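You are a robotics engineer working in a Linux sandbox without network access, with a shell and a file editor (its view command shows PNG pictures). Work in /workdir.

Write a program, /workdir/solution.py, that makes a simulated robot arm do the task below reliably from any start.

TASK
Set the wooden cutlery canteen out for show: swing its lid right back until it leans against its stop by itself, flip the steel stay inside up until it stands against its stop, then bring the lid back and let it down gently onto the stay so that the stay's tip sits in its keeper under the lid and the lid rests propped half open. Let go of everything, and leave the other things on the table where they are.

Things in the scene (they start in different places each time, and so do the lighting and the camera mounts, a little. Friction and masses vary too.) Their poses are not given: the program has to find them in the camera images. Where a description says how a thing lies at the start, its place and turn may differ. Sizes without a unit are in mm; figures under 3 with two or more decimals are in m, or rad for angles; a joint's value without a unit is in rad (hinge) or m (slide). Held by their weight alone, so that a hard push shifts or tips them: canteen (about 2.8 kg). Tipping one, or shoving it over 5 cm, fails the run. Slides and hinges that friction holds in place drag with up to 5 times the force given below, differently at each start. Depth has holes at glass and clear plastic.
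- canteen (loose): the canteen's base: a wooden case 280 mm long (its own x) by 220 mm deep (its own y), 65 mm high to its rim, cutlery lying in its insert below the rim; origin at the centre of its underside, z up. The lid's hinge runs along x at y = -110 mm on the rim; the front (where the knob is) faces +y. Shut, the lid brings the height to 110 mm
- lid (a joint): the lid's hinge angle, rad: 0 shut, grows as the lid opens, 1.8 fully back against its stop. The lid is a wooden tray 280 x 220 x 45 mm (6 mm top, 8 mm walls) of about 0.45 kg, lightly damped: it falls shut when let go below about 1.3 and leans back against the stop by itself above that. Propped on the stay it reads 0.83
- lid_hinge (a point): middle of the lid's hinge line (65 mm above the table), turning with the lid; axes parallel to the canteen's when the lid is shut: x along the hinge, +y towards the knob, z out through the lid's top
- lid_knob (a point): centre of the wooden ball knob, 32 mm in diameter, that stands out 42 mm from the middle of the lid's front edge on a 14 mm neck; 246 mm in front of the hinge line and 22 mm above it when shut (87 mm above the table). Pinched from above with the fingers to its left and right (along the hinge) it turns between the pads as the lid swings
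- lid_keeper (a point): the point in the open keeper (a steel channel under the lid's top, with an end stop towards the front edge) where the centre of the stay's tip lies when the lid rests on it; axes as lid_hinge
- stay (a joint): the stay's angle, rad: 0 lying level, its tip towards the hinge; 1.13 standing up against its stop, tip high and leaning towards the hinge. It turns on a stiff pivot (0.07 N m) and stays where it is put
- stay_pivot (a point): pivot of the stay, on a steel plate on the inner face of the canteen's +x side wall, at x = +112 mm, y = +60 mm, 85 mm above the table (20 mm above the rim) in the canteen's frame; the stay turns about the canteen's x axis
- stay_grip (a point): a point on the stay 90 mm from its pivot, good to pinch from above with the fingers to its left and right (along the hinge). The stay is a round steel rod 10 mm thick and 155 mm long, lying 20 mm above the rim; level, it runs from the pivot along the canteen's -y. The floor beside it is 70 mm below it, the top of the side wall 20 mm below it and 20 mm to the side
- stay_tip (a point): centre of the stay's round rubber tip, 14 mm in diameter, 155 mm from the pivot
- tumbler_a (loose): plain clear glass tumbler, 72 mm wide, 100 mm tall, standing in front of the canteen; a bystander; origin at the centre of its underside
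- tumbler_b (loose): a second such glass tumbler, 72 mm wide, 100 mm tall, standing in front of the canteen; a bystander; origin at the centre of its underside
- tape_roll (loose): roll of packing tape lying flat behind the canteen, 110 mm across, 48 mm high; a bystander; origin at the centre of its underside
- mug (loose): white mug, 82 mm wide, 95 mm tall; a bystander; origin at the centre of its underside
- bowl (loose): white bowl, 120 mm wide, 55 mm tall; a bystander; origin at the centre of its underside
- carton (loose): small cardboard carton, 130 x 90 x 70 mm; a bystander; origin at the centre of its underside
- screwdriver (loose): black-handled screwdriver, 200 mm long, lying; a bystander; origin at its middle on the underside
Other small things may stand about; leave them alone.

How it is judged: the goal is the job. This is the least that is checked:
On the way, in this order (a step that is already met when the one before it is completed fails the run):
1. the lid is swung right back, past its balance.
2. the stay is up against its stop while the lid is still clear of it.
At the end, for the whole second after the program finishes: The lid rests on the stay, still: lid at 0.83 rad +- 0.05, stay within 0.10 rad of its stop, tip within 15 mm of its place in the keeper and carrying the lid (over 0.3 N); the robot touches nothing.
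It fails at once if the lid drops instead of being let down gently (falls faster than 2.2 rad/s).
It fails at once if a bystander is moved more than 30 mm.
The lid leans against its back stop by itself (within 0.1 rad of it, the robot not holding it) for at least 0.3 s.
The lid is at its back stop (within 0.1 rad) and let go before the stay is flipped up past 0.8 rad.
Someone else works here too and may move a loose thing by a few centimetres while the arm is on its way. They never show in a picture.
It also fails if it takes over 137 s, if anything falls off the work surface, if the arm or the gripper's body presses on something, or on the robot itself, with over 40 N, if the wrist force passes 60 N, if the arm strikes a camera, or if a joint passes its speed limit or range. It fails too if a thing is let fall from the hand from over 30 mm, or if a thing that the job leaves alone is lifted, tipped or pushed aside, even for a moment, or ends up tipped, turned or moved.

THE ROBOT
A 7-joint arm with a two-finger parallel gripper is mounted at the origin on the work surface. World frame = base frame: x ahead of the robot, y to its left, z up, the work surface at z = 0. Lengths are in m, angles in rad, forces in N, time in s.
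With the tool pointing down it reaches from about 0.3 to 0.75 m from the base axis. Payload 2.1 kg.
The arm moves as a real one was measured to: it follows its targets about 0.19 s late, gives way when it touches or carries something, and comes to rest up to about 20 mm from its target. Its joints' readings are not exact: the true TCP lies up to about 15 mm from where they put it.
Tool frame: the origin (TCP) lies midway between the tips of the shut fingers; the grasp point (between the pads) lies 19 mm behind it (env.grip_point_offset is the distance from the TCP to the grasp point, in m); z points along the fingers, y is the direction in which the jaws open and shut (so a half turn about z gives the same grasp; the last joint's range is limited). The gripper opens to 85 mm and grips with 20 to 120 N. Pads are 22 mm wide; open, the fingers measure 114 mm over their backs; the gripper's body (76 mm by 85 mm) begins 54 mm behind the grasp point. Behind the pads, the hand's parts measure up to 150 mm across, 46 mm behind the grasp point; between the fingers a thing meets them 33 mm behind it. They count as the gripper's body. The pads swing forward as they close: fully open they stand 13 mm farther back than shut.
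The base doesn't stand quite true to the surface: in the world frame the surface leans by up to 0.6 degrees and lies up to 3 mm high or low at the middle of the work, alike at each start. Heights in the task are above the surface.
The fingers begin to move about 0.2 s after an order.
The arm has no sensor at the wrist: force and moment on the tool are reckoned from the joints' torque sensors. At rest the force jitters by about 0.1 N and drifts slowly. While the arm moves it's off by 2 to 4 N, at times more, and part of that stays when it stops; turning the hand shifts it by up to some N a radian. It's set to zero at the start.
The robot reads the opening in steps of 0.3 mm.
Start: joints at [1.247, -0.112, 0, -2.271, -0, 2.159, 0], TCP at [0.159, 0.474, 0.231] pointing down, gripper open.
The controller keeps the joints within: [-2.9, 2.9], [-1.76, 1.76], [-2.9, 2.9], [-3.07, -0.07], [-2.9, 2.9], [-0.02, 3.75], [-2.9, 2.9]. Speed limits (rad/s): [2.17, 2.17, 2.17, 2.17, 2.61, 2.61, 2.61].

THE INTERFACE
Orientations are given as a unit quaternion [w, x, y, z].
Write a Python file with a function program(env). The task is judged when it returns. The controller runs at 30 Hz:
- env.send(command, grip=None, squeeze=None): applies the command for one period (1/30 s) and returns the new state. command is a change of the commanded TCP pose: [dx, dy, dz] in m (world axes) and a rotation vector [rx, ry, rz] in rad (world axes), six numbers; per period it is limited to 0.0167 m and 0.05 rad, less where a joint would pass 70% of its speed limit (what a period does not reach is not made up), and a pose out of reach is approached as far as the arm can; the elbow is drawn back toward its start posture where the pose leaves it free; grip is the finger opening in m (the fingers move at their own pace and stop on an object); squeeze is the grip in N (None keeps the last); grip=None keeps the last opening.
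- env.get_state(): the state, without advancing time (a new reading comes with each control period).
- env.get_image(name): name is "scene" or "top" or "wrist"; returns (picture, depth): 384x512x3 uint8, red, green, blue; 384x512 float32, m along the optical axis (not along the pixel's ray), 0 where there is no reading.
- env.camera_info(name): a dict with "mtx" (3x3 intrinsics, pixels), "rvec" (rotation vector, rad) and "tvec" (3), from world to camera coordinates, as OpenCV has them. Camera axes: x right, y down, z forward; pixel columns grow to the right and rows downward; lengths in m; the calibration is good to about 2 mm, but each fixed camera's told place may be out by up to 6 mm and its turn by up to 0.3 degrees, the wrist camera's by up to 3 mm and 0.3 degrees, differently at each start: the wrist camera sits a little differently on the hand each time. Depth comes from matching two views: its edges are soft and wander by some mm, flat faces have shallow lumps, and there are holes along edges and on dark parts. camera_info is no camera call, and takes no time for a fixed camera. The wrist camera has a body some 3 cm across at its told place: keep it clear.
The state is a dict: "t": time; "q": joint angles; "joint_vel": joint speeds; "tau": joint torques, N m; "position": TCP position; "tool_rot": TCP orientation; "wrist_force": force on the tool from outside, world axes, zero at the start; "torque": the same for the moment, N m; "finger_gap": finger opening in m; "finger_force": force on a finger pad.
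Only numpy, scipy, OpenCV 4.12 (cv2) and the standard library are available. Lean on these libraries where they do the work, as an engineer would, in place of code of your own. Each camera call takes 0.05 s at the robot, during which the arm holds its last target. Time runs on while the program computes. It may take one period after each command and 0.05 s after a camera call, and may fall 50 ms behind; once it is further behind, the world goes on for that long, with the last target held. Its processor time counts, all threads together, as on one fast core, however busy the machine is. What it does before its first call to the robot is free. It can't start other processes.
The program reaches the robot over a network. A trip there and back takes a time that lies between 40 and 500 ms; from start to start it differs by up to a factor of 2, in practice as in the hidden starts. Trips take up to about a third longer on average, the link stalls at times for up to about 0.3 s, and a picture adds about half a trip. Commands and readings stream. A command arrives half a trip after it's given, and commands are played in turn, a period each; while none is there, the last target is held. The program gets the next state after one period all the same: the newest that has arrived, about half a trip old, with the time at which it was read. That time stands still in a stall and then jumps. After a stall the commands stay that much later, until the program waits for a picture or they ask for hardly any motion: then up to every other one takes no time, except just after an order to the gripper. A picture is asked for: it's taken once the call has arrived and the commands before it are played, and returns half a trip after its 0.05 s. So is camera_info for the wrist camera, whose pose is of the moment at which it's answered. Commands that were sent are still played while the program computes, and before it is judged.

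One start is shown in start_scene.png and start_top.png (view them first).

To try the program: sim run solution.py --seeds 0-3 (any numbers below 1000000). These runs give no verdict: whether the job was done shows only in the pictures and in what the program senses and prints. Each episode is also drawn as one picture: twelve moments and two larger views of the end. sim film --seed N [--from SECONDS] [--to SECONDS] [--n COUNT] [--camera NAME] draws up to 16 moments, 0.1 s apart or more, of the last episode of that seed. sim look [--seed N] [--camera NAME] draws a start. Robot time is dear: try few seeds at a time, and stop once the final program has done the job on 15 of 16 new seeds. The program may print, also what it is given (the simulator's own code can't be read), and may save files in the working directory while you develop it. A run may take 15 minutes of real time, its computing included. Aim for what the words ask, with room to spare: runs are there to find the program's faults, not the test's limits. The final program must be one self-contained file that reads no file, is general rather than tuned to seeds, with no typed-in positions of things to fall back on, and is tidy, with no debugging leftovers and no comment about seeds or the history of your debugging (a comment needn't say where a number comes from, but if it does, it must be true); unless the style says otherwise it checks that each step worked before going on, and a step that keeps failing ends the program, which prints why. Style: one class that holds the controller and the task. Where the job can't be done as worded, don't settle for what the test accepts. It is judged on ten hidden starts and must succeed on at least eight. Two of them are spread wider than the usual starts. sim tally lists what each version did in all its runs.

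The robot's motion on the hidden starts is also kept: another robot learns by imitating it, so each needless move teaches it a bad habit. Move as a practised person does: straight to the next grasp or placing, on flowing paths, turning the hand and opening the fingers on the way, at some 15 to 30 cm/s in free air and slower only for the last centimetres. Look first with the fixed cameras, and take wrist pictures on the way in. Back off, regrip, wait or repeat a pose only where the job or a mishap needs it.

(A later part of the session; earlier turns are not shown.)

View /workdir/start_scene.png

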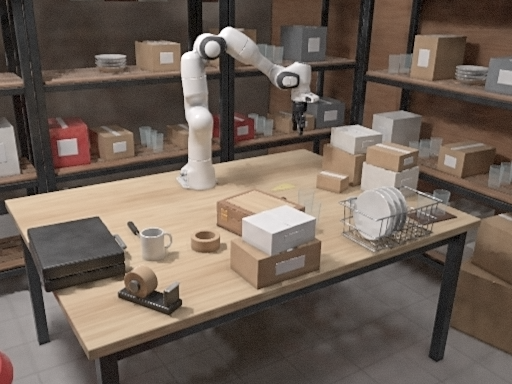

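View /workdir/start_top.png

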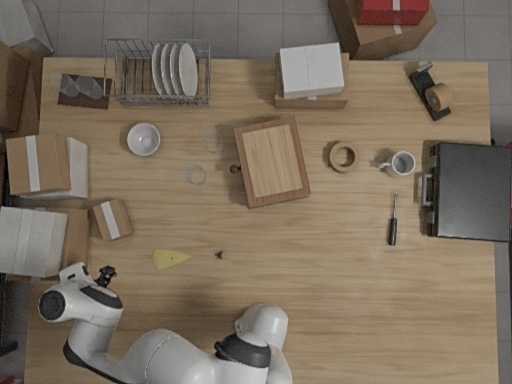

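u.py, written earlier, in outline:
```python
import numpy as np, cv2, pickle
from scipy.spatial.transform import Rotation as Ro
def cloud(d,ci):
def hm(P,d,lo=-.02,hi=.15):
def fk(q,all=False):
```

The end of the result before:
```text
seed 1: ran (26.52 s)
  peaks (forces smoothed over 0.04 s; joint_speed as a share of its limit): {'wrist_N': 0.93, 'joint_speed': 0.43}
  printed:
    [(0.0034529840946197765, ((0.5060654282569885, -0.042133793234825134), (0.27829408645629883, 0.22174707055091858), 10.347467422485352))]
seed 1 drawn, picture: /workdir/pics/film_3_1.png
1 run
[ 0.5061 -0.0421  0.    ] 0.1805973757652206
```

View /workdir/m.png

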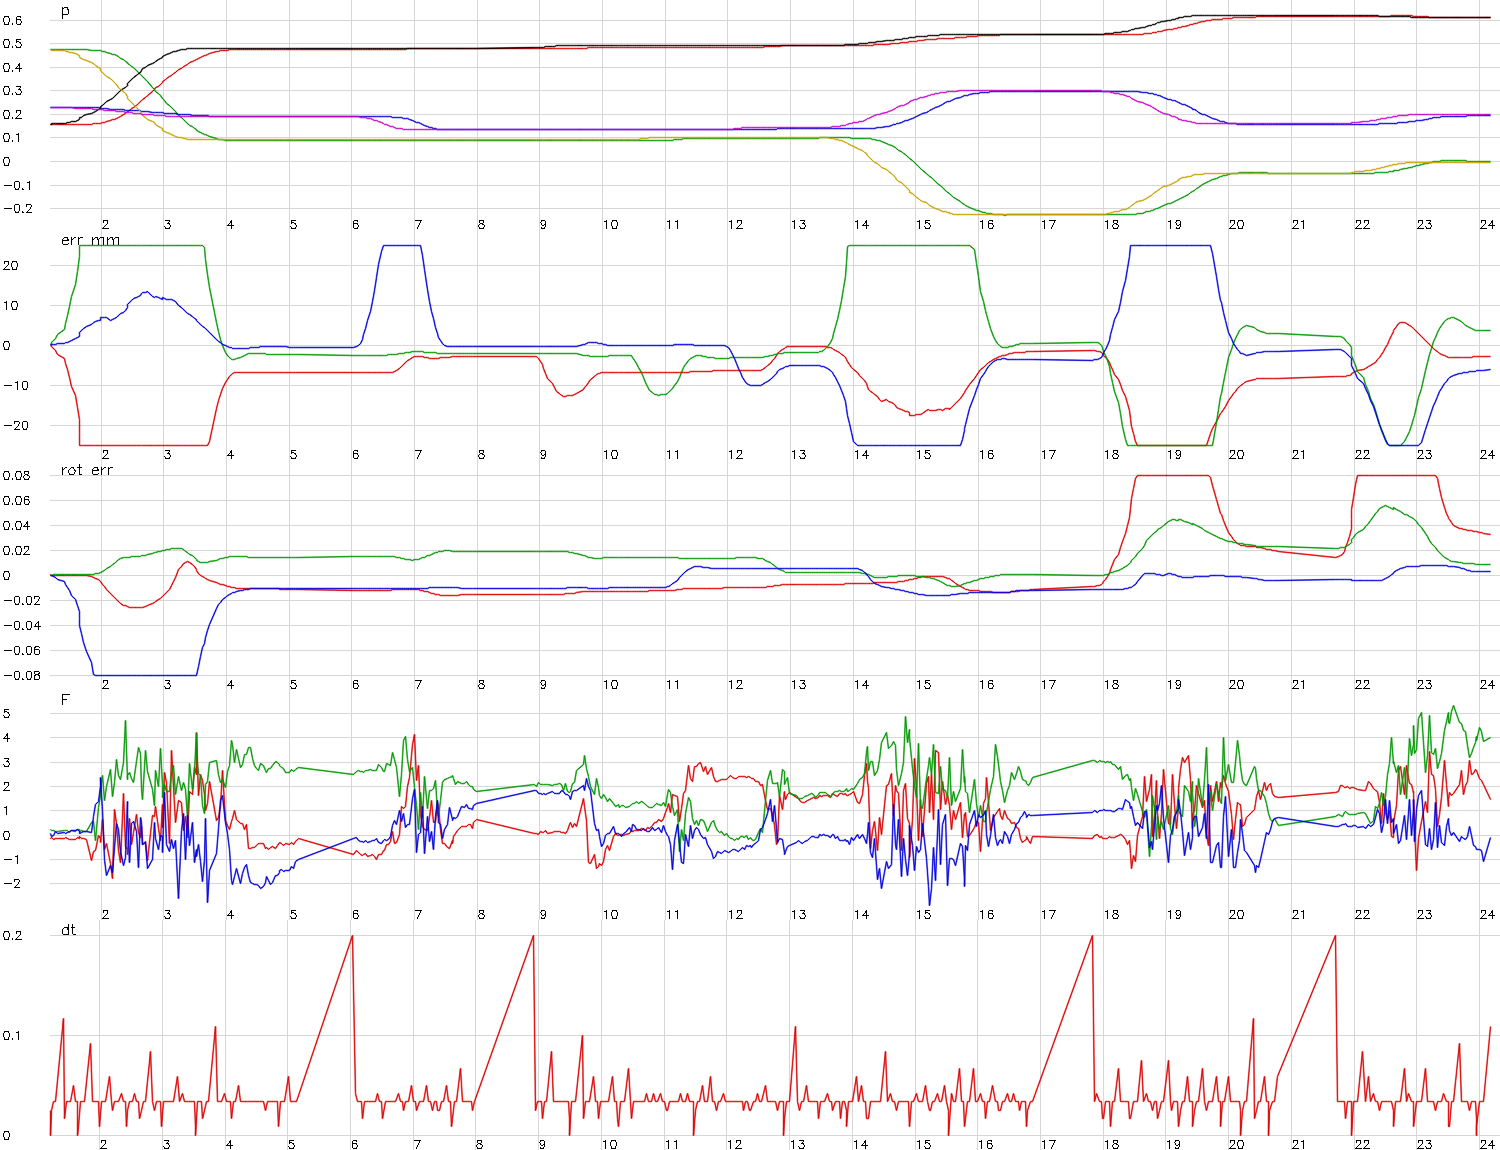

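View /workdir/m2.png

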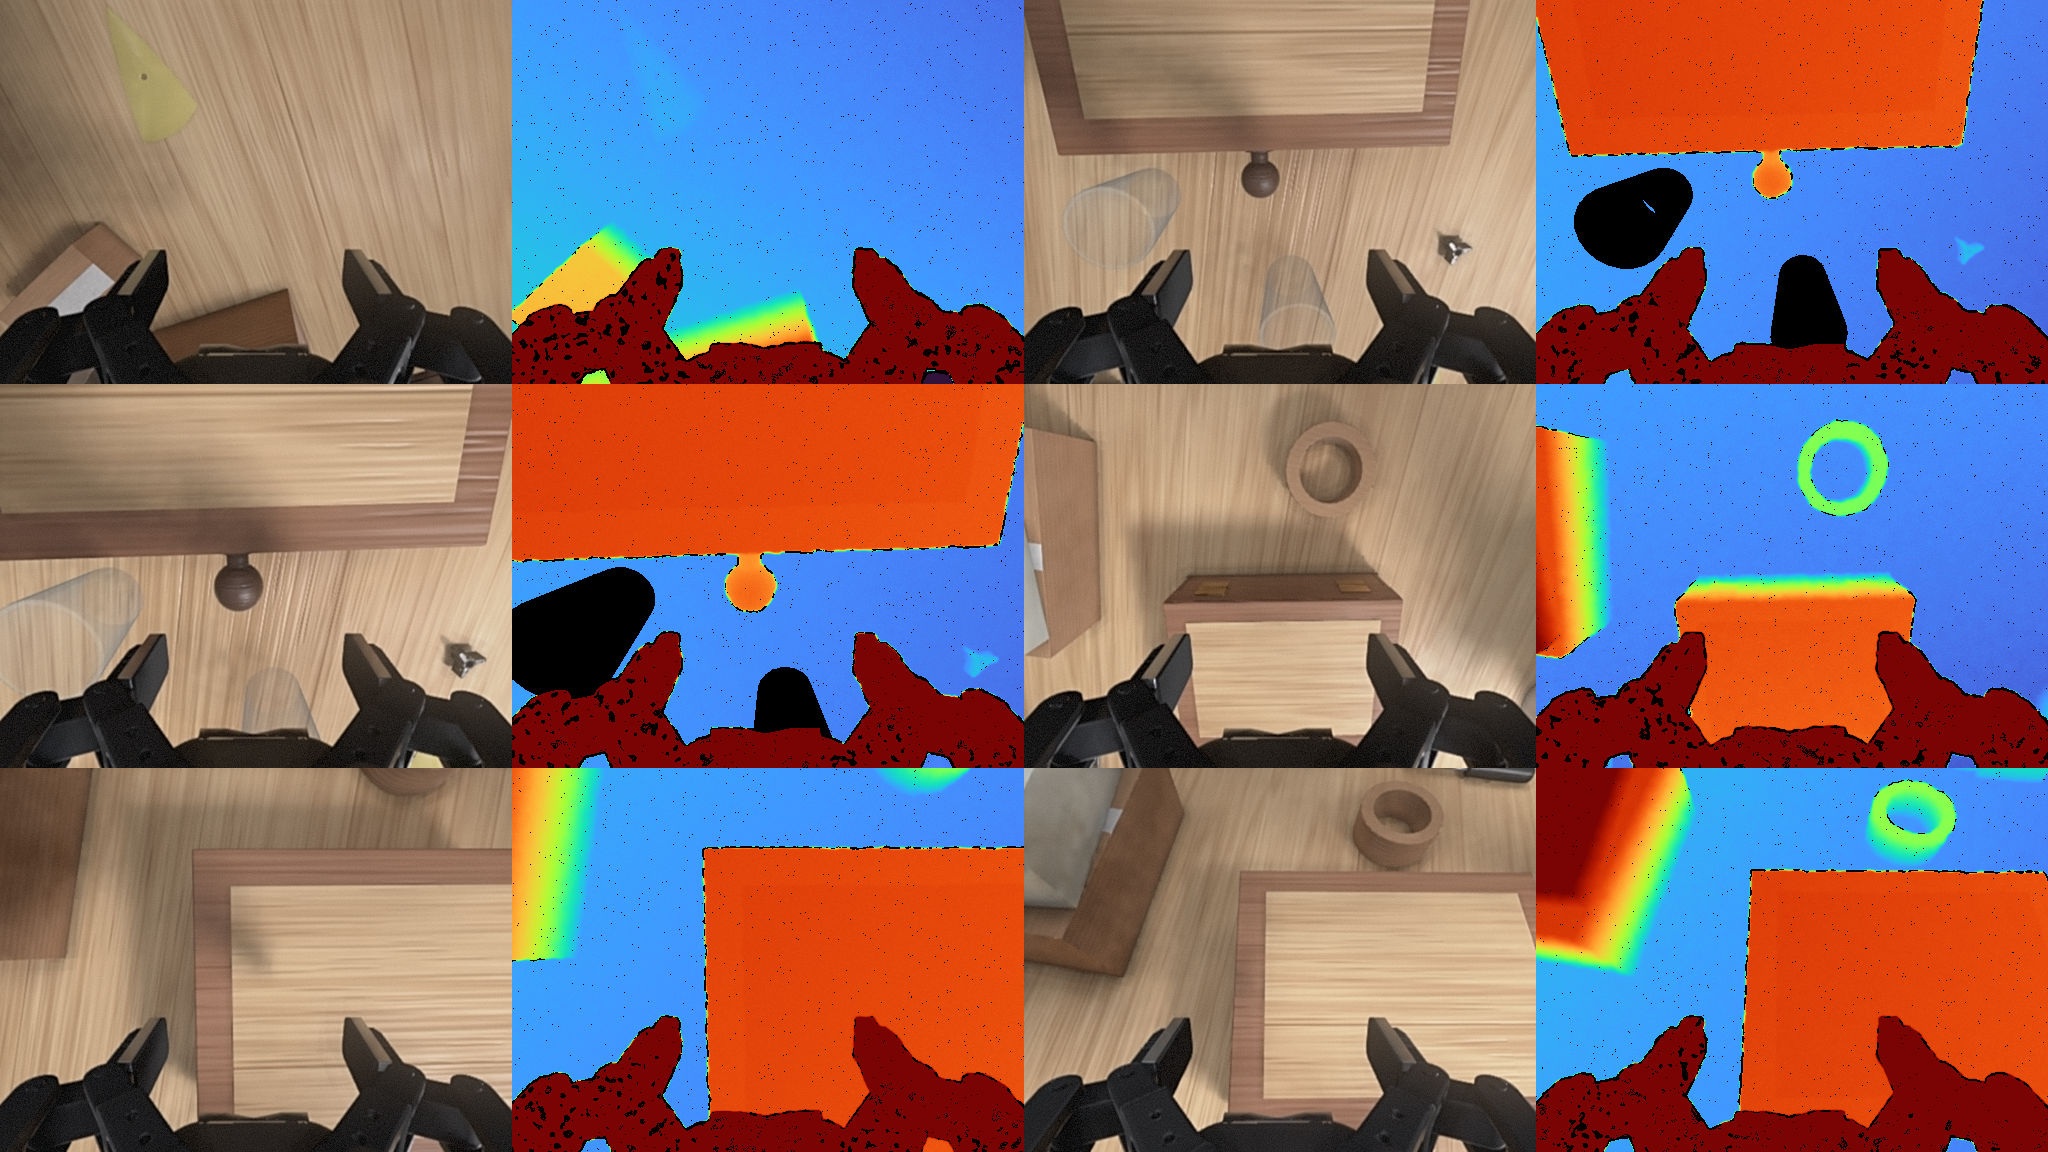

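```bash
cd /workdir; cat > a.py <<'E'
from u import *
from scipy.optimize import least_squares
log,pics,o,yaw=pickle.load(open('d/id.pkl','rb'))
C=Ro.from_euler('z',yaw).as_matrix()
for im,d,ci,s,s2 in pics:
    P=(cloud(d,ci)-o)@C;print('t',s['t'],s2['t'],'tcp',(s['position']-o)@C,s['q'])
    for z in (0.005,.118):
        Q=P[(d>0)&(abs(P[...,2]-z)<.018)&(np.hypot(P[...,0],P[...,1])<(.7 if z<.1 else .19))]
        if len(Q)<500:continue
        for th in (.008,.004,.003,.003):
            A=np.c_[Q[:,:2],np.ones(len(Q))];c=np.linalg.lstsq(A,Q[:,2])[0];Q=Q[abs(A@c-Q[:,2])<th*(3 if d.max()>2 else 1)]
        print('  plane',c)
        if z>.1:
            for nm,a,b,sg in (('front',0,1,1),('back',0,1,-1),('+x',1,0,1),('-x',1,0,-1)):
                E=np.array([(x,sg*(sg*Q[abs(Q[:,a]-x)<.003,b]).max()) for x in np.r_[-.09:-.02:.006,.026:.09:.006] if (abs(Q[:,a]-x)<.003).any()])
                print('    ',nm,np.polyfit(E[:,0],E[:,1],1))
    Q=P[(d>0)&(np.linalg.norm(P-[0,.14,.1],axis=-1)<.03)&(P[...,1]>.125)]
    if len(Q)>100:
        r=least_squares(lambda c:np.linalg.norm(Q-c,axis=1)-.016,Q.mean(0)-[0,0,.01],loss='cauchy',f_scale=.001);print('  knob',r.x,np.median(abs(r.fun)))
L=[(p[0],p[1],p[2],p[3]) for p in pics[1:4]]
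for f in ('1458','1817'):
    x=pickle.load(open(f'd/p_{f}.pkl','rb'));L.append((*x['wrist'][0],x['wrist'][1],x['s']))
    P=cloud(L[-1][1],L[-1][2])[:200].reshape(-1,3);P=P[abs(P[:,2])<.04];print(np.linalg.lstsq(np.c_[P[:,:2]-[.16,.47],np.ones(len(P))],P[:,2])[0])
out=[]
for im,d,ci,s in L:
    T=(cloud(d,ci)-s['position'])@Ro.from_quat(s['tool_rot'],scalar_first=True).as_matrix();T=T[(d>0)&(T[...,2]<0.01)]
    for sg in (1,-1):
        Q=T[(T[:,2]>-.045)&(T[:,1]*sg>0)]
        print(sg,np.percentile(Q,[2,50,98],axis=0).T.ravel(), np.median(Q[(abs(Q[:,0])<.006)&(Q[:,2]<-.02),1]))
    I=np.zeros((300,900,3),np.uint8)
    for p in T[T[:,2]>-.07]:
        cv2.circle(I,(int(300+p[1]*4000),int(290+p[2]*4000)),0,(255,255,255));cv2.circle(I,(int(780+p[0]*4000),int(290+p[2]*4000)),0,(255,255,0))
    out.append(I)
cv2.imwrite('m.png',np.vstack(out[2:]))
E
python3 a.py
```

View /workdir/pics/film_3_1.png

```text
t 0.0 0.0 tcp [-0.249   0.5693  0.2286] [ 1.247  -0.1068  0.     -2.2715  0.      2.159  -0.    ]
  plane [ 0.0031  0.01   -0.0062]
  plane [0.0011 0.013  0.1049]
     front [0.0406 0.1   ]
     back [ 0.0498 -0.097 ]
     +x [-0.023   0.1261]
     -x [ 0.0083 -0.1327]
t 0.7917 1.15 tcp [-0.249   0.5693  0.2286] [ 1.247  -0.1068 -0.     -2.2715  0.      2.159   0.    ]
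  plane [0.0323 0.0147 0.0133]
t 5.6833 6.0 tcp [-0.0073  0.1347  0.1894] [ 0.4822 -0.0973 -0.2904 -2.3633 -0.0473  2.2529 -1.5168]
  plane [ 0.0225 -0.0068  0.0112]
  plane [ 0.0224 -0.0228  0.1229]
     front [0.0103 0.0918]
     back [ 0.0005 -0.0004]
     +x [-0.0024  0.1485]
     -x [-0.0242 -0.1284]
  knob [0.0097 0.1186 0.0973] 0.0005562068509309612
t 8.5583 8.8833 tcp [-0.0031  0.1344  0.1345] [ 0.3409  0.0158 -0.1516 -2.3953 -0.0131  2.3895 -1.5419]
  plane [ 0.0224 -0.0046  0.0109]
  plane [ 0.0248 -0.0282  0.1232]
     front [-0.1457  0.114 ]
     back [0.0033 0.015 ]
     +x [0.2793 0.1066]
     -x [-0.0326 -0.1287]
  knob [0.0088 0.1209 0.0976] 0.00032166449930604024
t 17.475 17.7917 tcp [-0.0013 -0.186   0.2962] [-0.237   0.0794 -0.1611 -1.871   0.0048  1.9536 -2.1392]
  plane [ 0.0076 -0.0177  0.0053]
  plane [ 0.007  -0.011   0.1168]
     front [-0.0682  0.0483]
     back [ 0.0062 -0.1337]
     +x [0.114 0.119]
     -x [ 0.0028 -0.1095]
t 21.3167 21.675 tcp [ 0.1045 -0.0263  0.1588] [ 0.0402  0.2938 -0.0278 -1.9657 -0.3556  2.2563 -1.5099]
  plane [ 0.0178 -0.0136  0.0092]
  plane [ 0.0137 -0.0074  0.1207]
     front [0.0932 0.0322]
     back [-0.1704 -0.1207]
     +x [-0.6819  0.1092]
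     -x [ 0.4089 -0.0439]
t 24.7167 25.075 tcp [0.11   0.0236 0.1948] [ 0.3595  0.2938 -0.1264 -1.9456 -0.7348  2.0605 -1.1011]
  plane [ 0.0198 -0.0101  0.0107]
  plane [ 0.0166 -0.0069  0.122 ]
     front [0.1713 0.0591]
     back [ 0.0047 -0.1267]
     +x [-0.126   0.1426]
     -x [ 0.6699 -0.0758]
[0.0294 0.0201 0.0137]
[0.0256 0.0199 0.0147]
1 [-0.0094 -0.003   0.026   0.0439  0.0452  0.0852 -0.0446 -0.0324 -0.0043] 0.04459127363950026
-1 [-0.0098 -0.0044  0.0235 -0.0762 -0.0414 -0.0405 -0.0447 -0.0332 -0.0053] -0.041106992118375485
1 [-0.0097 -0.0043  0.0263  0.044   0.045   0.0886 -0.0446 -0.033  -0.0055] 0.04461970015975852
-1 [-0.01   -0.0046  0.0195 -0.0757 -0.0415 -0.0406 -0.0446 -0.033  -0.0068] -0.04115152132017667
1 [-0.1162 -0.0792  0.0065  0.0442  0.0989  0.1292 -0.0416  0.0089  0.01  ] 0.04449157129822464
-1 [-0.0098 -0.004   0.0235 -0.0794 -0.0414 -0.0404 -0.0446 -0.033  -0.0053] -0.04114242528168181
1 [-0.0095 -0.0038  0.0298  0.0438  0.0451  0.0884 -0.0444 -0.0335 -0.0038] 0.04455562677395388
-1 [-0.0097 -0.0042  0.0292 -0.0685 -0.0414 -0.0404 -0.0447 -0.0331 -0.0048] -0.04104468933220202
1 [-0.0088 -0.0042  0.0353  0.0414  0.0432  0.0785 -0.0446 -0.0319 -0.0108] 0.042157806182229335
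-1 [-0.0088 -0.0034  0.0235 -0.0742 -0.0437 -0.0426 -0.0446 -0.033  -0.0023] -0.043346325166219134
```

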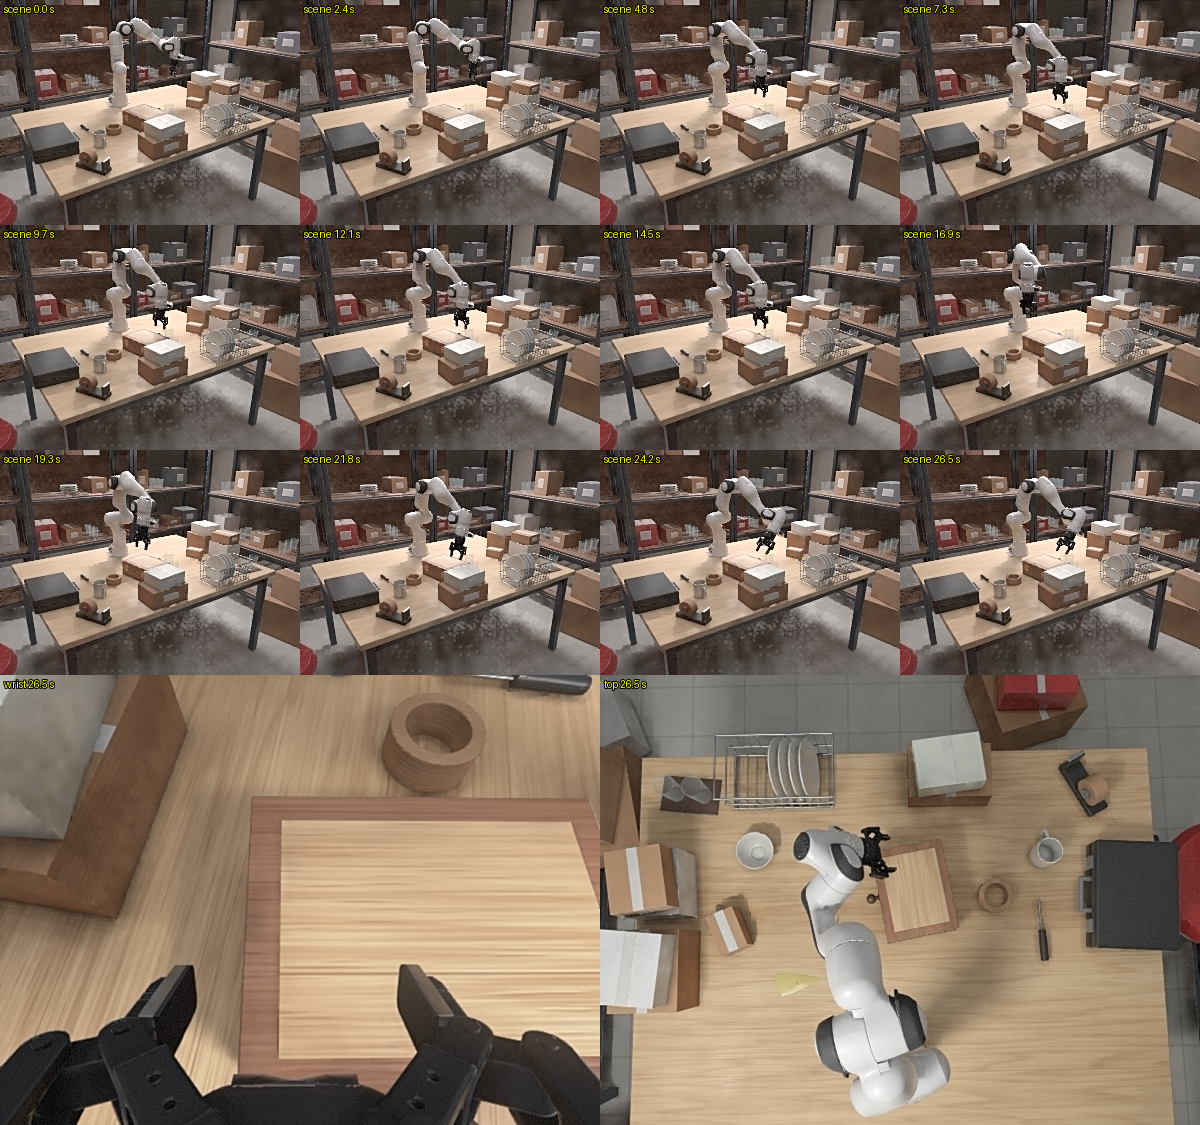

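```bash
cd /workdir; cat > solution.py <<'E'
"""Prop the lid of a cutlery canteen half open on its stay.

The top camera finds the canteen. Before each grasp, a wrist picture measures
the knob or the stay from close by, which cancels the error of the arm's joint
readings. Lid and stay are then carried along their arcs, turning between the
pads. Lengths are in m, angles in rad, forces in N.
"""
import cv2
import numpy as np
from scipy.interpolate import BPoly
from scipy.ndimage import uniform_filter1d
from scipy.optimize import least_squares
from scipy.spatial import cKDTree
from scipy.spatial.transform import Rotation, Slerp
from scipy.stats import siegelslopes

# The canteen, in its own frame.
CASE_SIZE = np.array([0.280, 0.220])
CASE_HEIGHT = 0.110
HINGE = np.array([0.0, -0.110, 0.065])
KNOB = np.array([0.0, 0.246, 0.022])        # from the hinge, lid shut
LID_EDGE = np.array([0.0, 0.220, 0.045])    # top front edge, likewise
KNOB_RADIUS = 0.016
LID_SHUT, LID_PROPPED, LID_BACK = 0.0, 0.83, 1.8
PIVOT = np.array([0.112, 0.060, 0.085])
STAY_LENGTH, STAY_RADIUS, TIP_RADIUS = 0.155, 0.005, 0.007
STAY_UP = 1.13

# The grasps. A bite is how far the TCP goes past the centre of the thing; a
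# tilt leans the hand toward the canteen's front, clear of lid and stay tip.
KNOB_BITE, KNOB_OPENING, KNOB_SQUEEZE = 0.014, 0.065, 40.0
STAY_BITE, STAY_OPENING, STAY_SQUEEZE = 0.010, 0.036, 20.0
STAY_GRIP = 0.095                           # from the pivot
TILT_LEVEL, TILT_UP = 0.25, 0.65
HOVER = 0.065                               # wrist pictures: this far short of a grasp

# The motion.
PERIOD = 1 / 30
FREE_SPEED, SWING_SPEED, NEAR_SPEED, TOUCH_SPEED = 0.28, 0.19, 0.12, 0.04
ACCELERATION = 0.6
TURN_SPEED = 0.8
SETTLE_TIME = 0.25
BUMP_FORCE = 20.0
TRIES = 3

UP = np.array([0.0, 0.0, 1.0])
HAND_DOWN = Rotation.from_matrix([[0, 1, 0], [1, 0, 0], [0, 0, -1]])


class CanteenTask:
    """The controller, the perception and the steps of the job."""

    def __init__(self, env):
        self.env = env
        self.state = env.get_state()
        self.target = self.position.copy()
        self.target_rot = self.rotation
        self.origin = None          # the canteen's place, as the arm reads it
        self.yaw = None

        asked = self.state["t"]
        info = env.camera_info("wrist")
        self.state = env.get_state()
        self.trip = float(np.clip(self.state["t"] - asked, 0.04, 0.7))
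        rot, place = self.camera_pose(info)
        self.wrist_mtx = info["mtx"]
        self.mount_rot = self.rotation.inv() * rot
        self.mount_place = self.rotation.inv().apply(place - self.position)

    # ------------------------------------------------------------ the job

    def run(self):
        self.find_canteen()
        self.open_lid()
        self.raise_stay()
        self.prop_lid()

    def open_lid(self):
        self.grasp_knob(LID_SHUT, leave=np.zeros(3))
        self.swing_lid(LID_SHUT, LID_BACK)
        self.release(KNOB_OPENING)

    def raise_stay(self):
        rot = self.hand(TILT_LEVEL)
        back = -rot.apply(UP)
        self.travel(self.stay_point(0.0) + (HOVER - STAY_BITE) * back, rot,
                    leave=self.frame.apply([0, 0.07, 0.07]), arrive=0.12 * back,
                    opening=STAY_OPENING)
        self.find_stay(self.wrist_cloud())
        self.close_in(self.stay_point(0.0) - STAY_BITE * back, rot)
        self.pinch(2 * STAY_RADIUS, STAY_SQUEEZE)
        self.swing(self.stay_point, 0.0, STAY_UP, self.hand(TILT_UP), NEAR_SPEED)
        self.release(STAY_OPENING)
        self.wrist_cloud()

    def prop_lid(self):
        self.grasp_knob(LID_BACK, leave=self.frame.apply([0, 0.03, 0.20]))
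        self.swing_lid(LID_BACK, LID_PROPPED)
        self.release(KNOB_OPENING)
        self.travel(self.target + HOVER * UP, self.target_rot)
        knob = self.find_knob(self.wrist_cloud(), self.lid_point(LID_PROPPED))
        print("end", self.frame.inv().apply(knob - self.lid_point(LID_PROPPED)))

    def grasp_knob(self, angle, leave):
        self.travel(self.lid_point(angle) + HOVER * UP, self.hand(), leave, 0.07 * UP, KNOB_OPENING)
        self.find_lid(self.wrist_cloud(), angle)
        self.close_in(self.lid_point(angle) - KNOB_BITE * UP, self.hand())
        self.pinch(2 * KNOB_RADIUS, KNOB_SQUEEZE)

    def swing_lid(self, start, stop):
        self.swing(self.lid_point, start, stop, self.hand(), SWING_SPEED)

    # ------------------------------------------------------------ geometry

    @property
    def frame(self):
        return Rotation.from_euler("z", self.yaw)

    def to_canteen(self, points):
        return (points - self.origin) @ self.frame.as_matrix()

    def lid_point(self, angle, point=KNOB):
        return self.origin + self.frame.apply(HINGE + Rotation.from_euler("x", angle).apply(point))

    def stay_point(self, angle, along=STAY_GRIP):
        return self.origin + self.frame.apply(PIVOT + along * np.array([0, -np.cos(angle), np.sin(angle)]))

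    def hand(self, tilt=0.0):
        """Jaws along the hinge, wrist camera on the hinge's side."""
        return self.frame * Rotation.from_euler("x", -tilt) * HAND_DOWN

    # ------------------------------------------------------------ perception

    @staticmethod
    def camera_pose(info):
        rot = Rotation.from_rotvec(np.ravel(info["rvec"])).inv()
        return rot, -rot.apply(np.ravel(info["tvec"]))

    @staticmethod
    def unproject(depth, mtx, rot, place):
        """A point for each pixel, NaN where there is no reading."""
        row, col = np.indices(depth.shape)
        z = np.where(depth > 0, depth, np.nan)
        rays = np.dstack([(col - mtx[0, 2]) / mtx[0, 0] * z, (row - mtx[1, 2]) / mtx[1, 1] * z, z])
        return rays @ rot.as_matrix().T + place

    def wrist_cloud(self):
        """What the wrist camera sees besides the hand, in the world as the arm reads it."""
        self.hold(SETTLE_TIME)
        _, depth = self.env.get_image("wrist")
        self.state = self.env.get_state()
        cloud = self.unproject(depth, self.wrist_mtx, self.mount_rot, self.mount_place)
        x, y, z = cloud.transpose(2, 0, 1)
        half_gap = self.state["finger_gap"] / 2
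        cloud[(abs(x) < 0.045) & (z < 0.008) & ((abs(y) > half_gap - 0.006) | (z < -0.06))] = np.nan
        return cloud @ self.rotation.as_matrix().T + self.position

    def find_canteen(self):
        """From above: a rectangle of the lid's size and height, with the knob at its front."""
        info = self.env.camera_info("top")
        disc = cv2.getStructuringElement(cv2.MORPH_ELLIPSE, (15, 15))
        for _ in range(TRIES):
            _, depth = self.env.get_image("top")
            cloud = self.unproject(depth, info["mtx"], *self.camera_pose(info))
            level = abs(cloud[..., 2] - CASE_HEIGHT) < 0.025
            mask = cv2.morphologyEx(np.uint8(level), cv2.MORPH_CLOSE, np.ones((3, 3), np.uint8))
            count, labels = cv2.connectedComponents(cv2.morphologyEx(mask, cv2.MORPH_OPEN, disc))
            raised = cloud[abs(cloud[..., 2] - (HINGE + KNOB)[2]) < 0.04, :2]
            found = []
            for label in range(1, count):
                centre, size, turn = cv2.minAreaRect(np.float32(cloud[level & (labels == label), :2]))
                if np.abs(sorted(size, reverse=True) - CASE_SIZE).max() > 0.025:
                    continue
                turn = np.radians(turn + (90 if size[0] < size[1] else 0))
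                for yaw in (turn, turn - np.pi):
                    knob = centre + Rotation.from_euler("z", yaw).apply(HINGE + KNOB)[:2]
                    found.append((np.sum(np.linalg.norm(raised - knob, axis=1) < KNOB_RADIUS), yaw, centre))
            if found and max(found)[0] >= 5:
                _, self.yaw, centre = max(found)
                self.origin = np.array([*centre, 0.0])
                return
        raise RuntimeError("the top camera shows no shut canteen")

    def find_knob(self, cloud, expected):
        """Centre of the knob-sized ball near the expected place, or None."""
        eye = self.position + self.rotation.apply(self.mount_place)
        grid = cloud[::2, ::2]
        normals = np.cross(np.gradient(grid, axis=1), np.gradient(grid, axis=0))
        near = (np.linalg.norm(grid - expected, axis=2) < 0.10) & np.isfinite(normals[..., 0])
        near &= abs(grid[..., 2] - expected[2]) < 0.05
        if near.sum() < 30:
            return None
        points, normals = grid[near], normals[near]
        votes = points + KNOB_RADIUS * normals / np.linalg.norm(normals, axis=1, keepdims=True)
        centre = votes[cKDTree(votes).query_ball_point(votes, 0.004, return_length=True).argmax()]
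        points = points[np.linalg.norm(points - centre, axis=1) < KNOB_RADIUS + 0.006]
        fit = least_squares(lambda c: np.linalg.norm(points - c, axis=1) - KNOB_RADIUS,
                            centre, loss="cauchy", f_scale=0.001)
        on_ball = abs(fit.fun) < 0.0015
        in_full_view = np.pi * (KNOB_RADIUS * self.wrist_mtx[0, 0] / 2 / np.linalg.norm(fit.x - eye)) ** 2
        print("knob", on_ball.sum() / in_full_view, on_ball.mean())
        return fit.x if on_ball.sum() > 0.3 * in_full_view and on_ball.mean() > 0.5 else None

    @staticmethod
    def ridge(points, along, score):
        """The point with the highest score in each 5 mm slice along an axis."""
        order = np.argsort(-score)
        _, first = np.unique(np.round(points[order, along] / 0.005), return_index=True)
        return points[order[first]]

    def find_lid(self, cloud, angle):
        """Update the canteen's pose from the knob and the front edge of the lid at this angle."""
        knob = self.find_knob(cloud, self.lid_point(angle))
        if knob is None:
            raise RuntimeError("no knob")
        edge = Rotation.from_euler("x", angle).apply(LID_EDGE - KNOB)
        points = (cloud.reshape(-1, 3) - knob) @ self.frame.as_matrix() - edge
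        x, y, z = abs(points).T
        points = points[(x > 0.025) & (x < 0.12) & (y < 0.04) & (z < 0.008)]
        outline = self.ridge(points, 0, -np.sign(edge[1]) * points[:, 1])
        if len(outline) >= 15:
            print("edge", len(outline), siegelslopes(outline[:, 1], outline[:, 0]))
            self.yaw += np.arctan(siegelslopes(outline[:, 1], outline[:, 0])[0])
        print("lid shift", self.frame.inv().apply(knob - self.lid_point(angle)))
        self.origin += knob - self.lid_point(angle)
        return True

    def find_stay(self, cloud):
        points = self.to_canteen(cloud.reshape(-1, 3)) - PIVOT
        x, y, z = points.T
        points = points[(abs(x) < 0.015) & (y < -0.03) & (y > -0.14) & (abs(z - 0.003) < 0.012)]
        crest = self.ridge(points, 1, points[:, 2])
        shift = np.array([np.median(points[:, 0]), 0, np.median(crest[:, 2]) - STAY_RADIUS])
        print("stay", len(crest), shift)
        if len(crest) > 10:
            self.origin += self.frame.apply(shift)

    # ------------------------------------------------------------ control

    @property
    def position(self):
        return np.asarray(self.state["position"])

    @property
    def rotation(self):
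        return Rotation.from_quat(np.roll(self.state["tool_rot"], -1))

    @property
    def force(self):
        return np.asarray(self.state["wrist_force"])

    def command(self, place, rot, grip=None, squeeze=None):
        change = np.r_[place - self.target, (rot * self.target_rot.inv()).as_rotvec()]
        self.state = self.env.send(change, grip=grip, squeeze=squeeze)
        self.target, self.target_rot = place, rot

    def hold(self, seconds, grip=None, squeeze=None):
        for _ in range(round(seconds / PERIOD)):
            self.command(self.target, self.target_rot, grip, squeeze)

    def follow(self, path, rot, speed, slow_end=0.0, opening=None):
        """Run smoothly along a path, turning on the way. False if the hand bumps into something."""
        steps = np.linalg.norm(np.diff(path, axis=0), axis=1) + 1e-9
        done = np.r_[0, np.cumsum(steps)]
        left = done[-1] - done
        turn = (rot * self.target_rot.inv()).magnitude()
        pace = np.sqrt(2 * ACCELERATION * np.minimum(done, left))
        pace = np.minimum(pace, np.sqrt(TOUCH_SPEED ** 2 + 2 * ACCELERATION * np.maximum(left - slow_end, 0)))
        pace = np.minimum(pace, min(speed, TURN_SPEED * done[-1] / max(turn, 1e-9)))
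        times = np.r_[0, np.cumsum(2 * steps / (pace[1:] + pace[:-1]))]
        ticks = np.arange(-1, times[-1] / PERIOD + 3) * PERIOD
        turning = Slerp([0, 1], Rotation.concatenate([self.target_rot, rot]))
        for distance in uniform_filter1d(np.interp(ticks, times, done), 5, mode="nearest"):
            share = np.clip(distance / done[-1], 0, 1)
            place = np.array([np.interp(distance, done, axis) for axis in path.T])
            self.command(place, turning(share), opening if share > 0.4 else None)
            if np.linalg.norm(self.force) > BUMP_FORCE:
                raise RuntimeError("bump")
        return True

    def travel(self, goal, rot, leave=0.0, arrive=0.0, opening=None, speed=FREE_SPEED, slow_end=0.0):
        """One curve to the goal, setting out along `leave` and coming in from `arrive`."""
        knots = np.array([self.target, self.target + leave, goal + arrive, goal])
        path = BPoly(knots[:, None], [0, 1])(np.linspace(0, 1, 200))
        return self.follow(path, rot, speed, slow_end, opening)

    def close_in(self, goal, rot):
        self.travel(self.target + goal - self.position, rot, arrive=-0.8 * HOVER * rot.apply(UP),
                    speed=NEAR_SPEED, slow_end=0.005)
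        self.hold(self.trip + SETTLE_TIME)
        print("close_in", self.state["t"], rot.inv().apply(goal - self.position), self.target - self.position)

    def pinch(self, width, squeeze):
        self.hold(PERIOD, 0.0, squeeze)
        for _ in range(90):
            self.hold(PERIOD)
            if self.state["finger_force"] > squeeze / 2:
                break
        print("pinch", self.state["t"], self.state["finger_gap"], self.state["finger_force"])

    def release(self, opening):
        gap = self.state["finger_gap"]
        for _ in range(90):
            self.hold(PERIOD, opening)
            if self.state["finger_gap"] > gap + 0.008:
                break

    def swing(self, point_at, start, stop, rot, speed):
        share = np.linspace(0, 1, 200)
        arc = np.array([point_at(a) for a in start + share * (stop - start)])
        in_hand = self.target_rot.inv().apply(arc[0] - self.position)
        path = arc - Slerp([0, 1], Rotation.concatenate([self.target_rot, rot]))(share).apply(in_hand)
        slack = np.outer(np.clip(1 - 3 * share, 0, 1), self.target - self.position)
        self.follow(path + slack, rot, speed, slow_end=0.015)
        self.hold(self.trip + SETTLE_TIME)
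        ahead = (arc[-1] - arc[-2]) / np.linalg.norm(arc[-1] - arc[-2])
        for _ in range(4):
            self.hold(0.3)
            print("swing", self.state["t"], (path[-1] - self.position) @ ahead, self.force @ ahead, self.force)
            if _ < 3:
                self.travel(self.target + 0.003 * ahead, rot)
                self.hold(self.trip + SETTLE_TIME)


def program(env):
    try:
        CanteenTask(env).run()
    except RuntimeError as reason:
        print(f"Stopped: {reason}")
E
cat > harness.txt <<'E'

import pickle
np.set_printoptions(precision=4,suppress=True,linewidth=160)
class Rec:
    def __init__(s,env): s.e=env;s.log=[];s.pics=[];s.c=np.array(env.get_state()['position']);s.grip_point_offset=env.grip_point_offset;s.ci={}
    def send(s,c,grip=None,squeeze=None):
        st=s.e.send(c,grip=grip,squeeze=squeeze);s.c=s.c+c[:3];s.log.append((s.c,grip,st));return st
    def get_state(s): return s.e.get_state()
    def camera_info(s,n): s.ci[n]=(s.e.camera_info(n),s.e.get_state());return s.ci[n][0]
    def get_image(s,n):
        r=s.e.get_image(n);k=s.task;s.pics.append((n,r,s.e.get_state(),None if k.origin is None else k.origin.copy(),k.yaw));return r
_program=program
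_run=CanteenTask.run
def _r(self): self.env.task=self;_run(self)
CanteenTask.run=_r
def program(env):
    r=Rec(env)
    try:_program(r)
    finally:
        f='d/r_%d.pkl'%(abs(env.camera_info('top')['tvec'][0])*1e6);print(f,'trip',r.task.trip,'pose',r.task.origin,r.task.yaw,'t',env.get_state()['t'])
        pickle.dump((r.log,r.pics,r.ci),open(f,'wb'))
E
cat > v.py <<'E'
import sys,glob,os
from u import *
f=sys.argv[1] if len(sys.argv)>1 else max(glob.glob('d/r_*'),key=os.path.getmtime)
log,pics,ci=pickle.load(open(f,'rb'))
t=np.array([l[2]['t'] for l in log]);c=np.array([l[0] for l in log]);p=np.array([l[2]['position'] for l in log])
v=np.linalg.norm(p[4:]-p[:-4],axis=1)/np.maximum(t[4:]-t[:-4],.01)
plot([('p',t,p),('speed',t[2:-2],v),('err mm',t,np.clip((p-c)*1e3,-20,20)),('F',t,[l[2]['wrist_force'] for l in log]),('gap,ff',t,[(l[2]['finger_gap']*1e3,l[2]['finger_force']) for l in log])])
R=lambda s:Ro.from_quat(s['tool_rot'],scalar_first=True).as_matrix()
def wc(d,s):
    c0,s0=ci['wrist'];return ((cloud(d,c0)-s0['position'])@R(s0))@R(s).T+s['position']
I=[np.hstack([im[...,::-1],hm(wc(d,s),d,s['position'][2]-.13,s['position'][2]+.06)]) for n,(im,d),s,*_ in pics if n=='wrist']
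if len(I)%2:I.append(I[0]*0)
cv2.imwrite('m2.png',np.vstack([np.hstack(I[i:i+2]) for i in range(0,len(I),2)]))
E
cat solution.py harness.txt > dev.py; sim run dev.py --seeds 1; python3 v.py
```

View /workdir/m.png

View /workdir/m2.png

```text
seed 1: ran (39.58 s, 0.06 s of it while the program computed)
  peaks (forces smoothed over 0.04 s; joint_speed as a share of its limit): {'wrist_N': 9.01, 'joint_speed': 0.34}
  printed:
    knob 0.8225777248887414 0.883248730964467
    edge 40 SiegelslopesResult(slope=np.float64(0.03367224173446476), intercept=np.float64(0.0004131369734051715))
    lid shift [ 0.0123 -0.0159  0.0113]
    close_in 5.3833 [-0.0006  0.0022  0.003 ] [ 0.0084  0.0022 -0.0017]
    pinch 6.2 0.029841 41.62548065185547
    swing 9.9917 -0.000802057951264687 -1.0760484267566794 [-0.8223  1.1397 -0.456 ]
    swing 11.0167 -0.002175235105975685 -1.1410822114630184 [2.9941 1.7423 0.2497]
    swing 12.0167 -0.0041939056018730474 1.1701542255071569 [ 2.4251 -0.495  -0.8238]
    swing 12.9333 -0.006401298029496378 -1.0213187705557487 [1.4103 1.2612 0.3544]
    stay 23 [-0.0095  0.      0.0032]
    close_in 17.5917 [0.0005 0.0018 0.0031] [ 0.0048 -0.003   0.0015]
    pinch 18.3417 0.009604 21.21015876531601
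    swing 20.5083 0.005441106757853495 -1.7646015850557228 [ 3.5371  2.0544 -6.8838]
    swing 21.5333 0.003908094274929207 -1.8498417122132491 [ 3.5195  1.0681 -5.0548]
    swing 22.525 0.0016720447316318893 -1.445386625001038 [ 3.0808  0.9906 -4.1345]
    swing 23.5083 -0.001177554016486029 -0.45472334538208514 [ 3.8913  1.9577 -3.4859]
    knob 0.8657353637241025 0.9725609756097561
    edge 40 SiegelslopesResult(slope=np.float64(-0.012874931903280144), intercept=np.float64(0.0386335434565163))
    lid shift [-0.0115 -0.0038 -0.0044]
    close_in 29.2417 [-0.0015 -0.0001  0.0079] [ 0.0017 -0.0019 -0.0032]
    pinch 30.1417 0.029498 39.50802147388458
    swing 32.8417 -0.0009309025383787908 1.2916938228303878 [0.5664 3.2578 1.945 ]
    swing 33.8417 -0.005383831741672943 1.7680748971103608 [0.766  2.9567 0.7186]
    swing 34.8167 -0.008703090181689153 1.2250311081755445 [1.6868 2.4169 0.6941]
    swing 35.8417 -0.011900430320736214 1.6236451771306608 [1.2851 3.3665 1.3622]
    knob 0.8517731360346339 0.9203747072599532
    end [ 0.0091 -0.0005  0.0021]
    d/r_14580.pkl trip 0.1583 pose [ 0.5012 -0.0631  0.0101] 0.18533791622596063 t 38.075
seed 1 drawn, picture: /workdir/pics/film_4_1.png
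1 run
```

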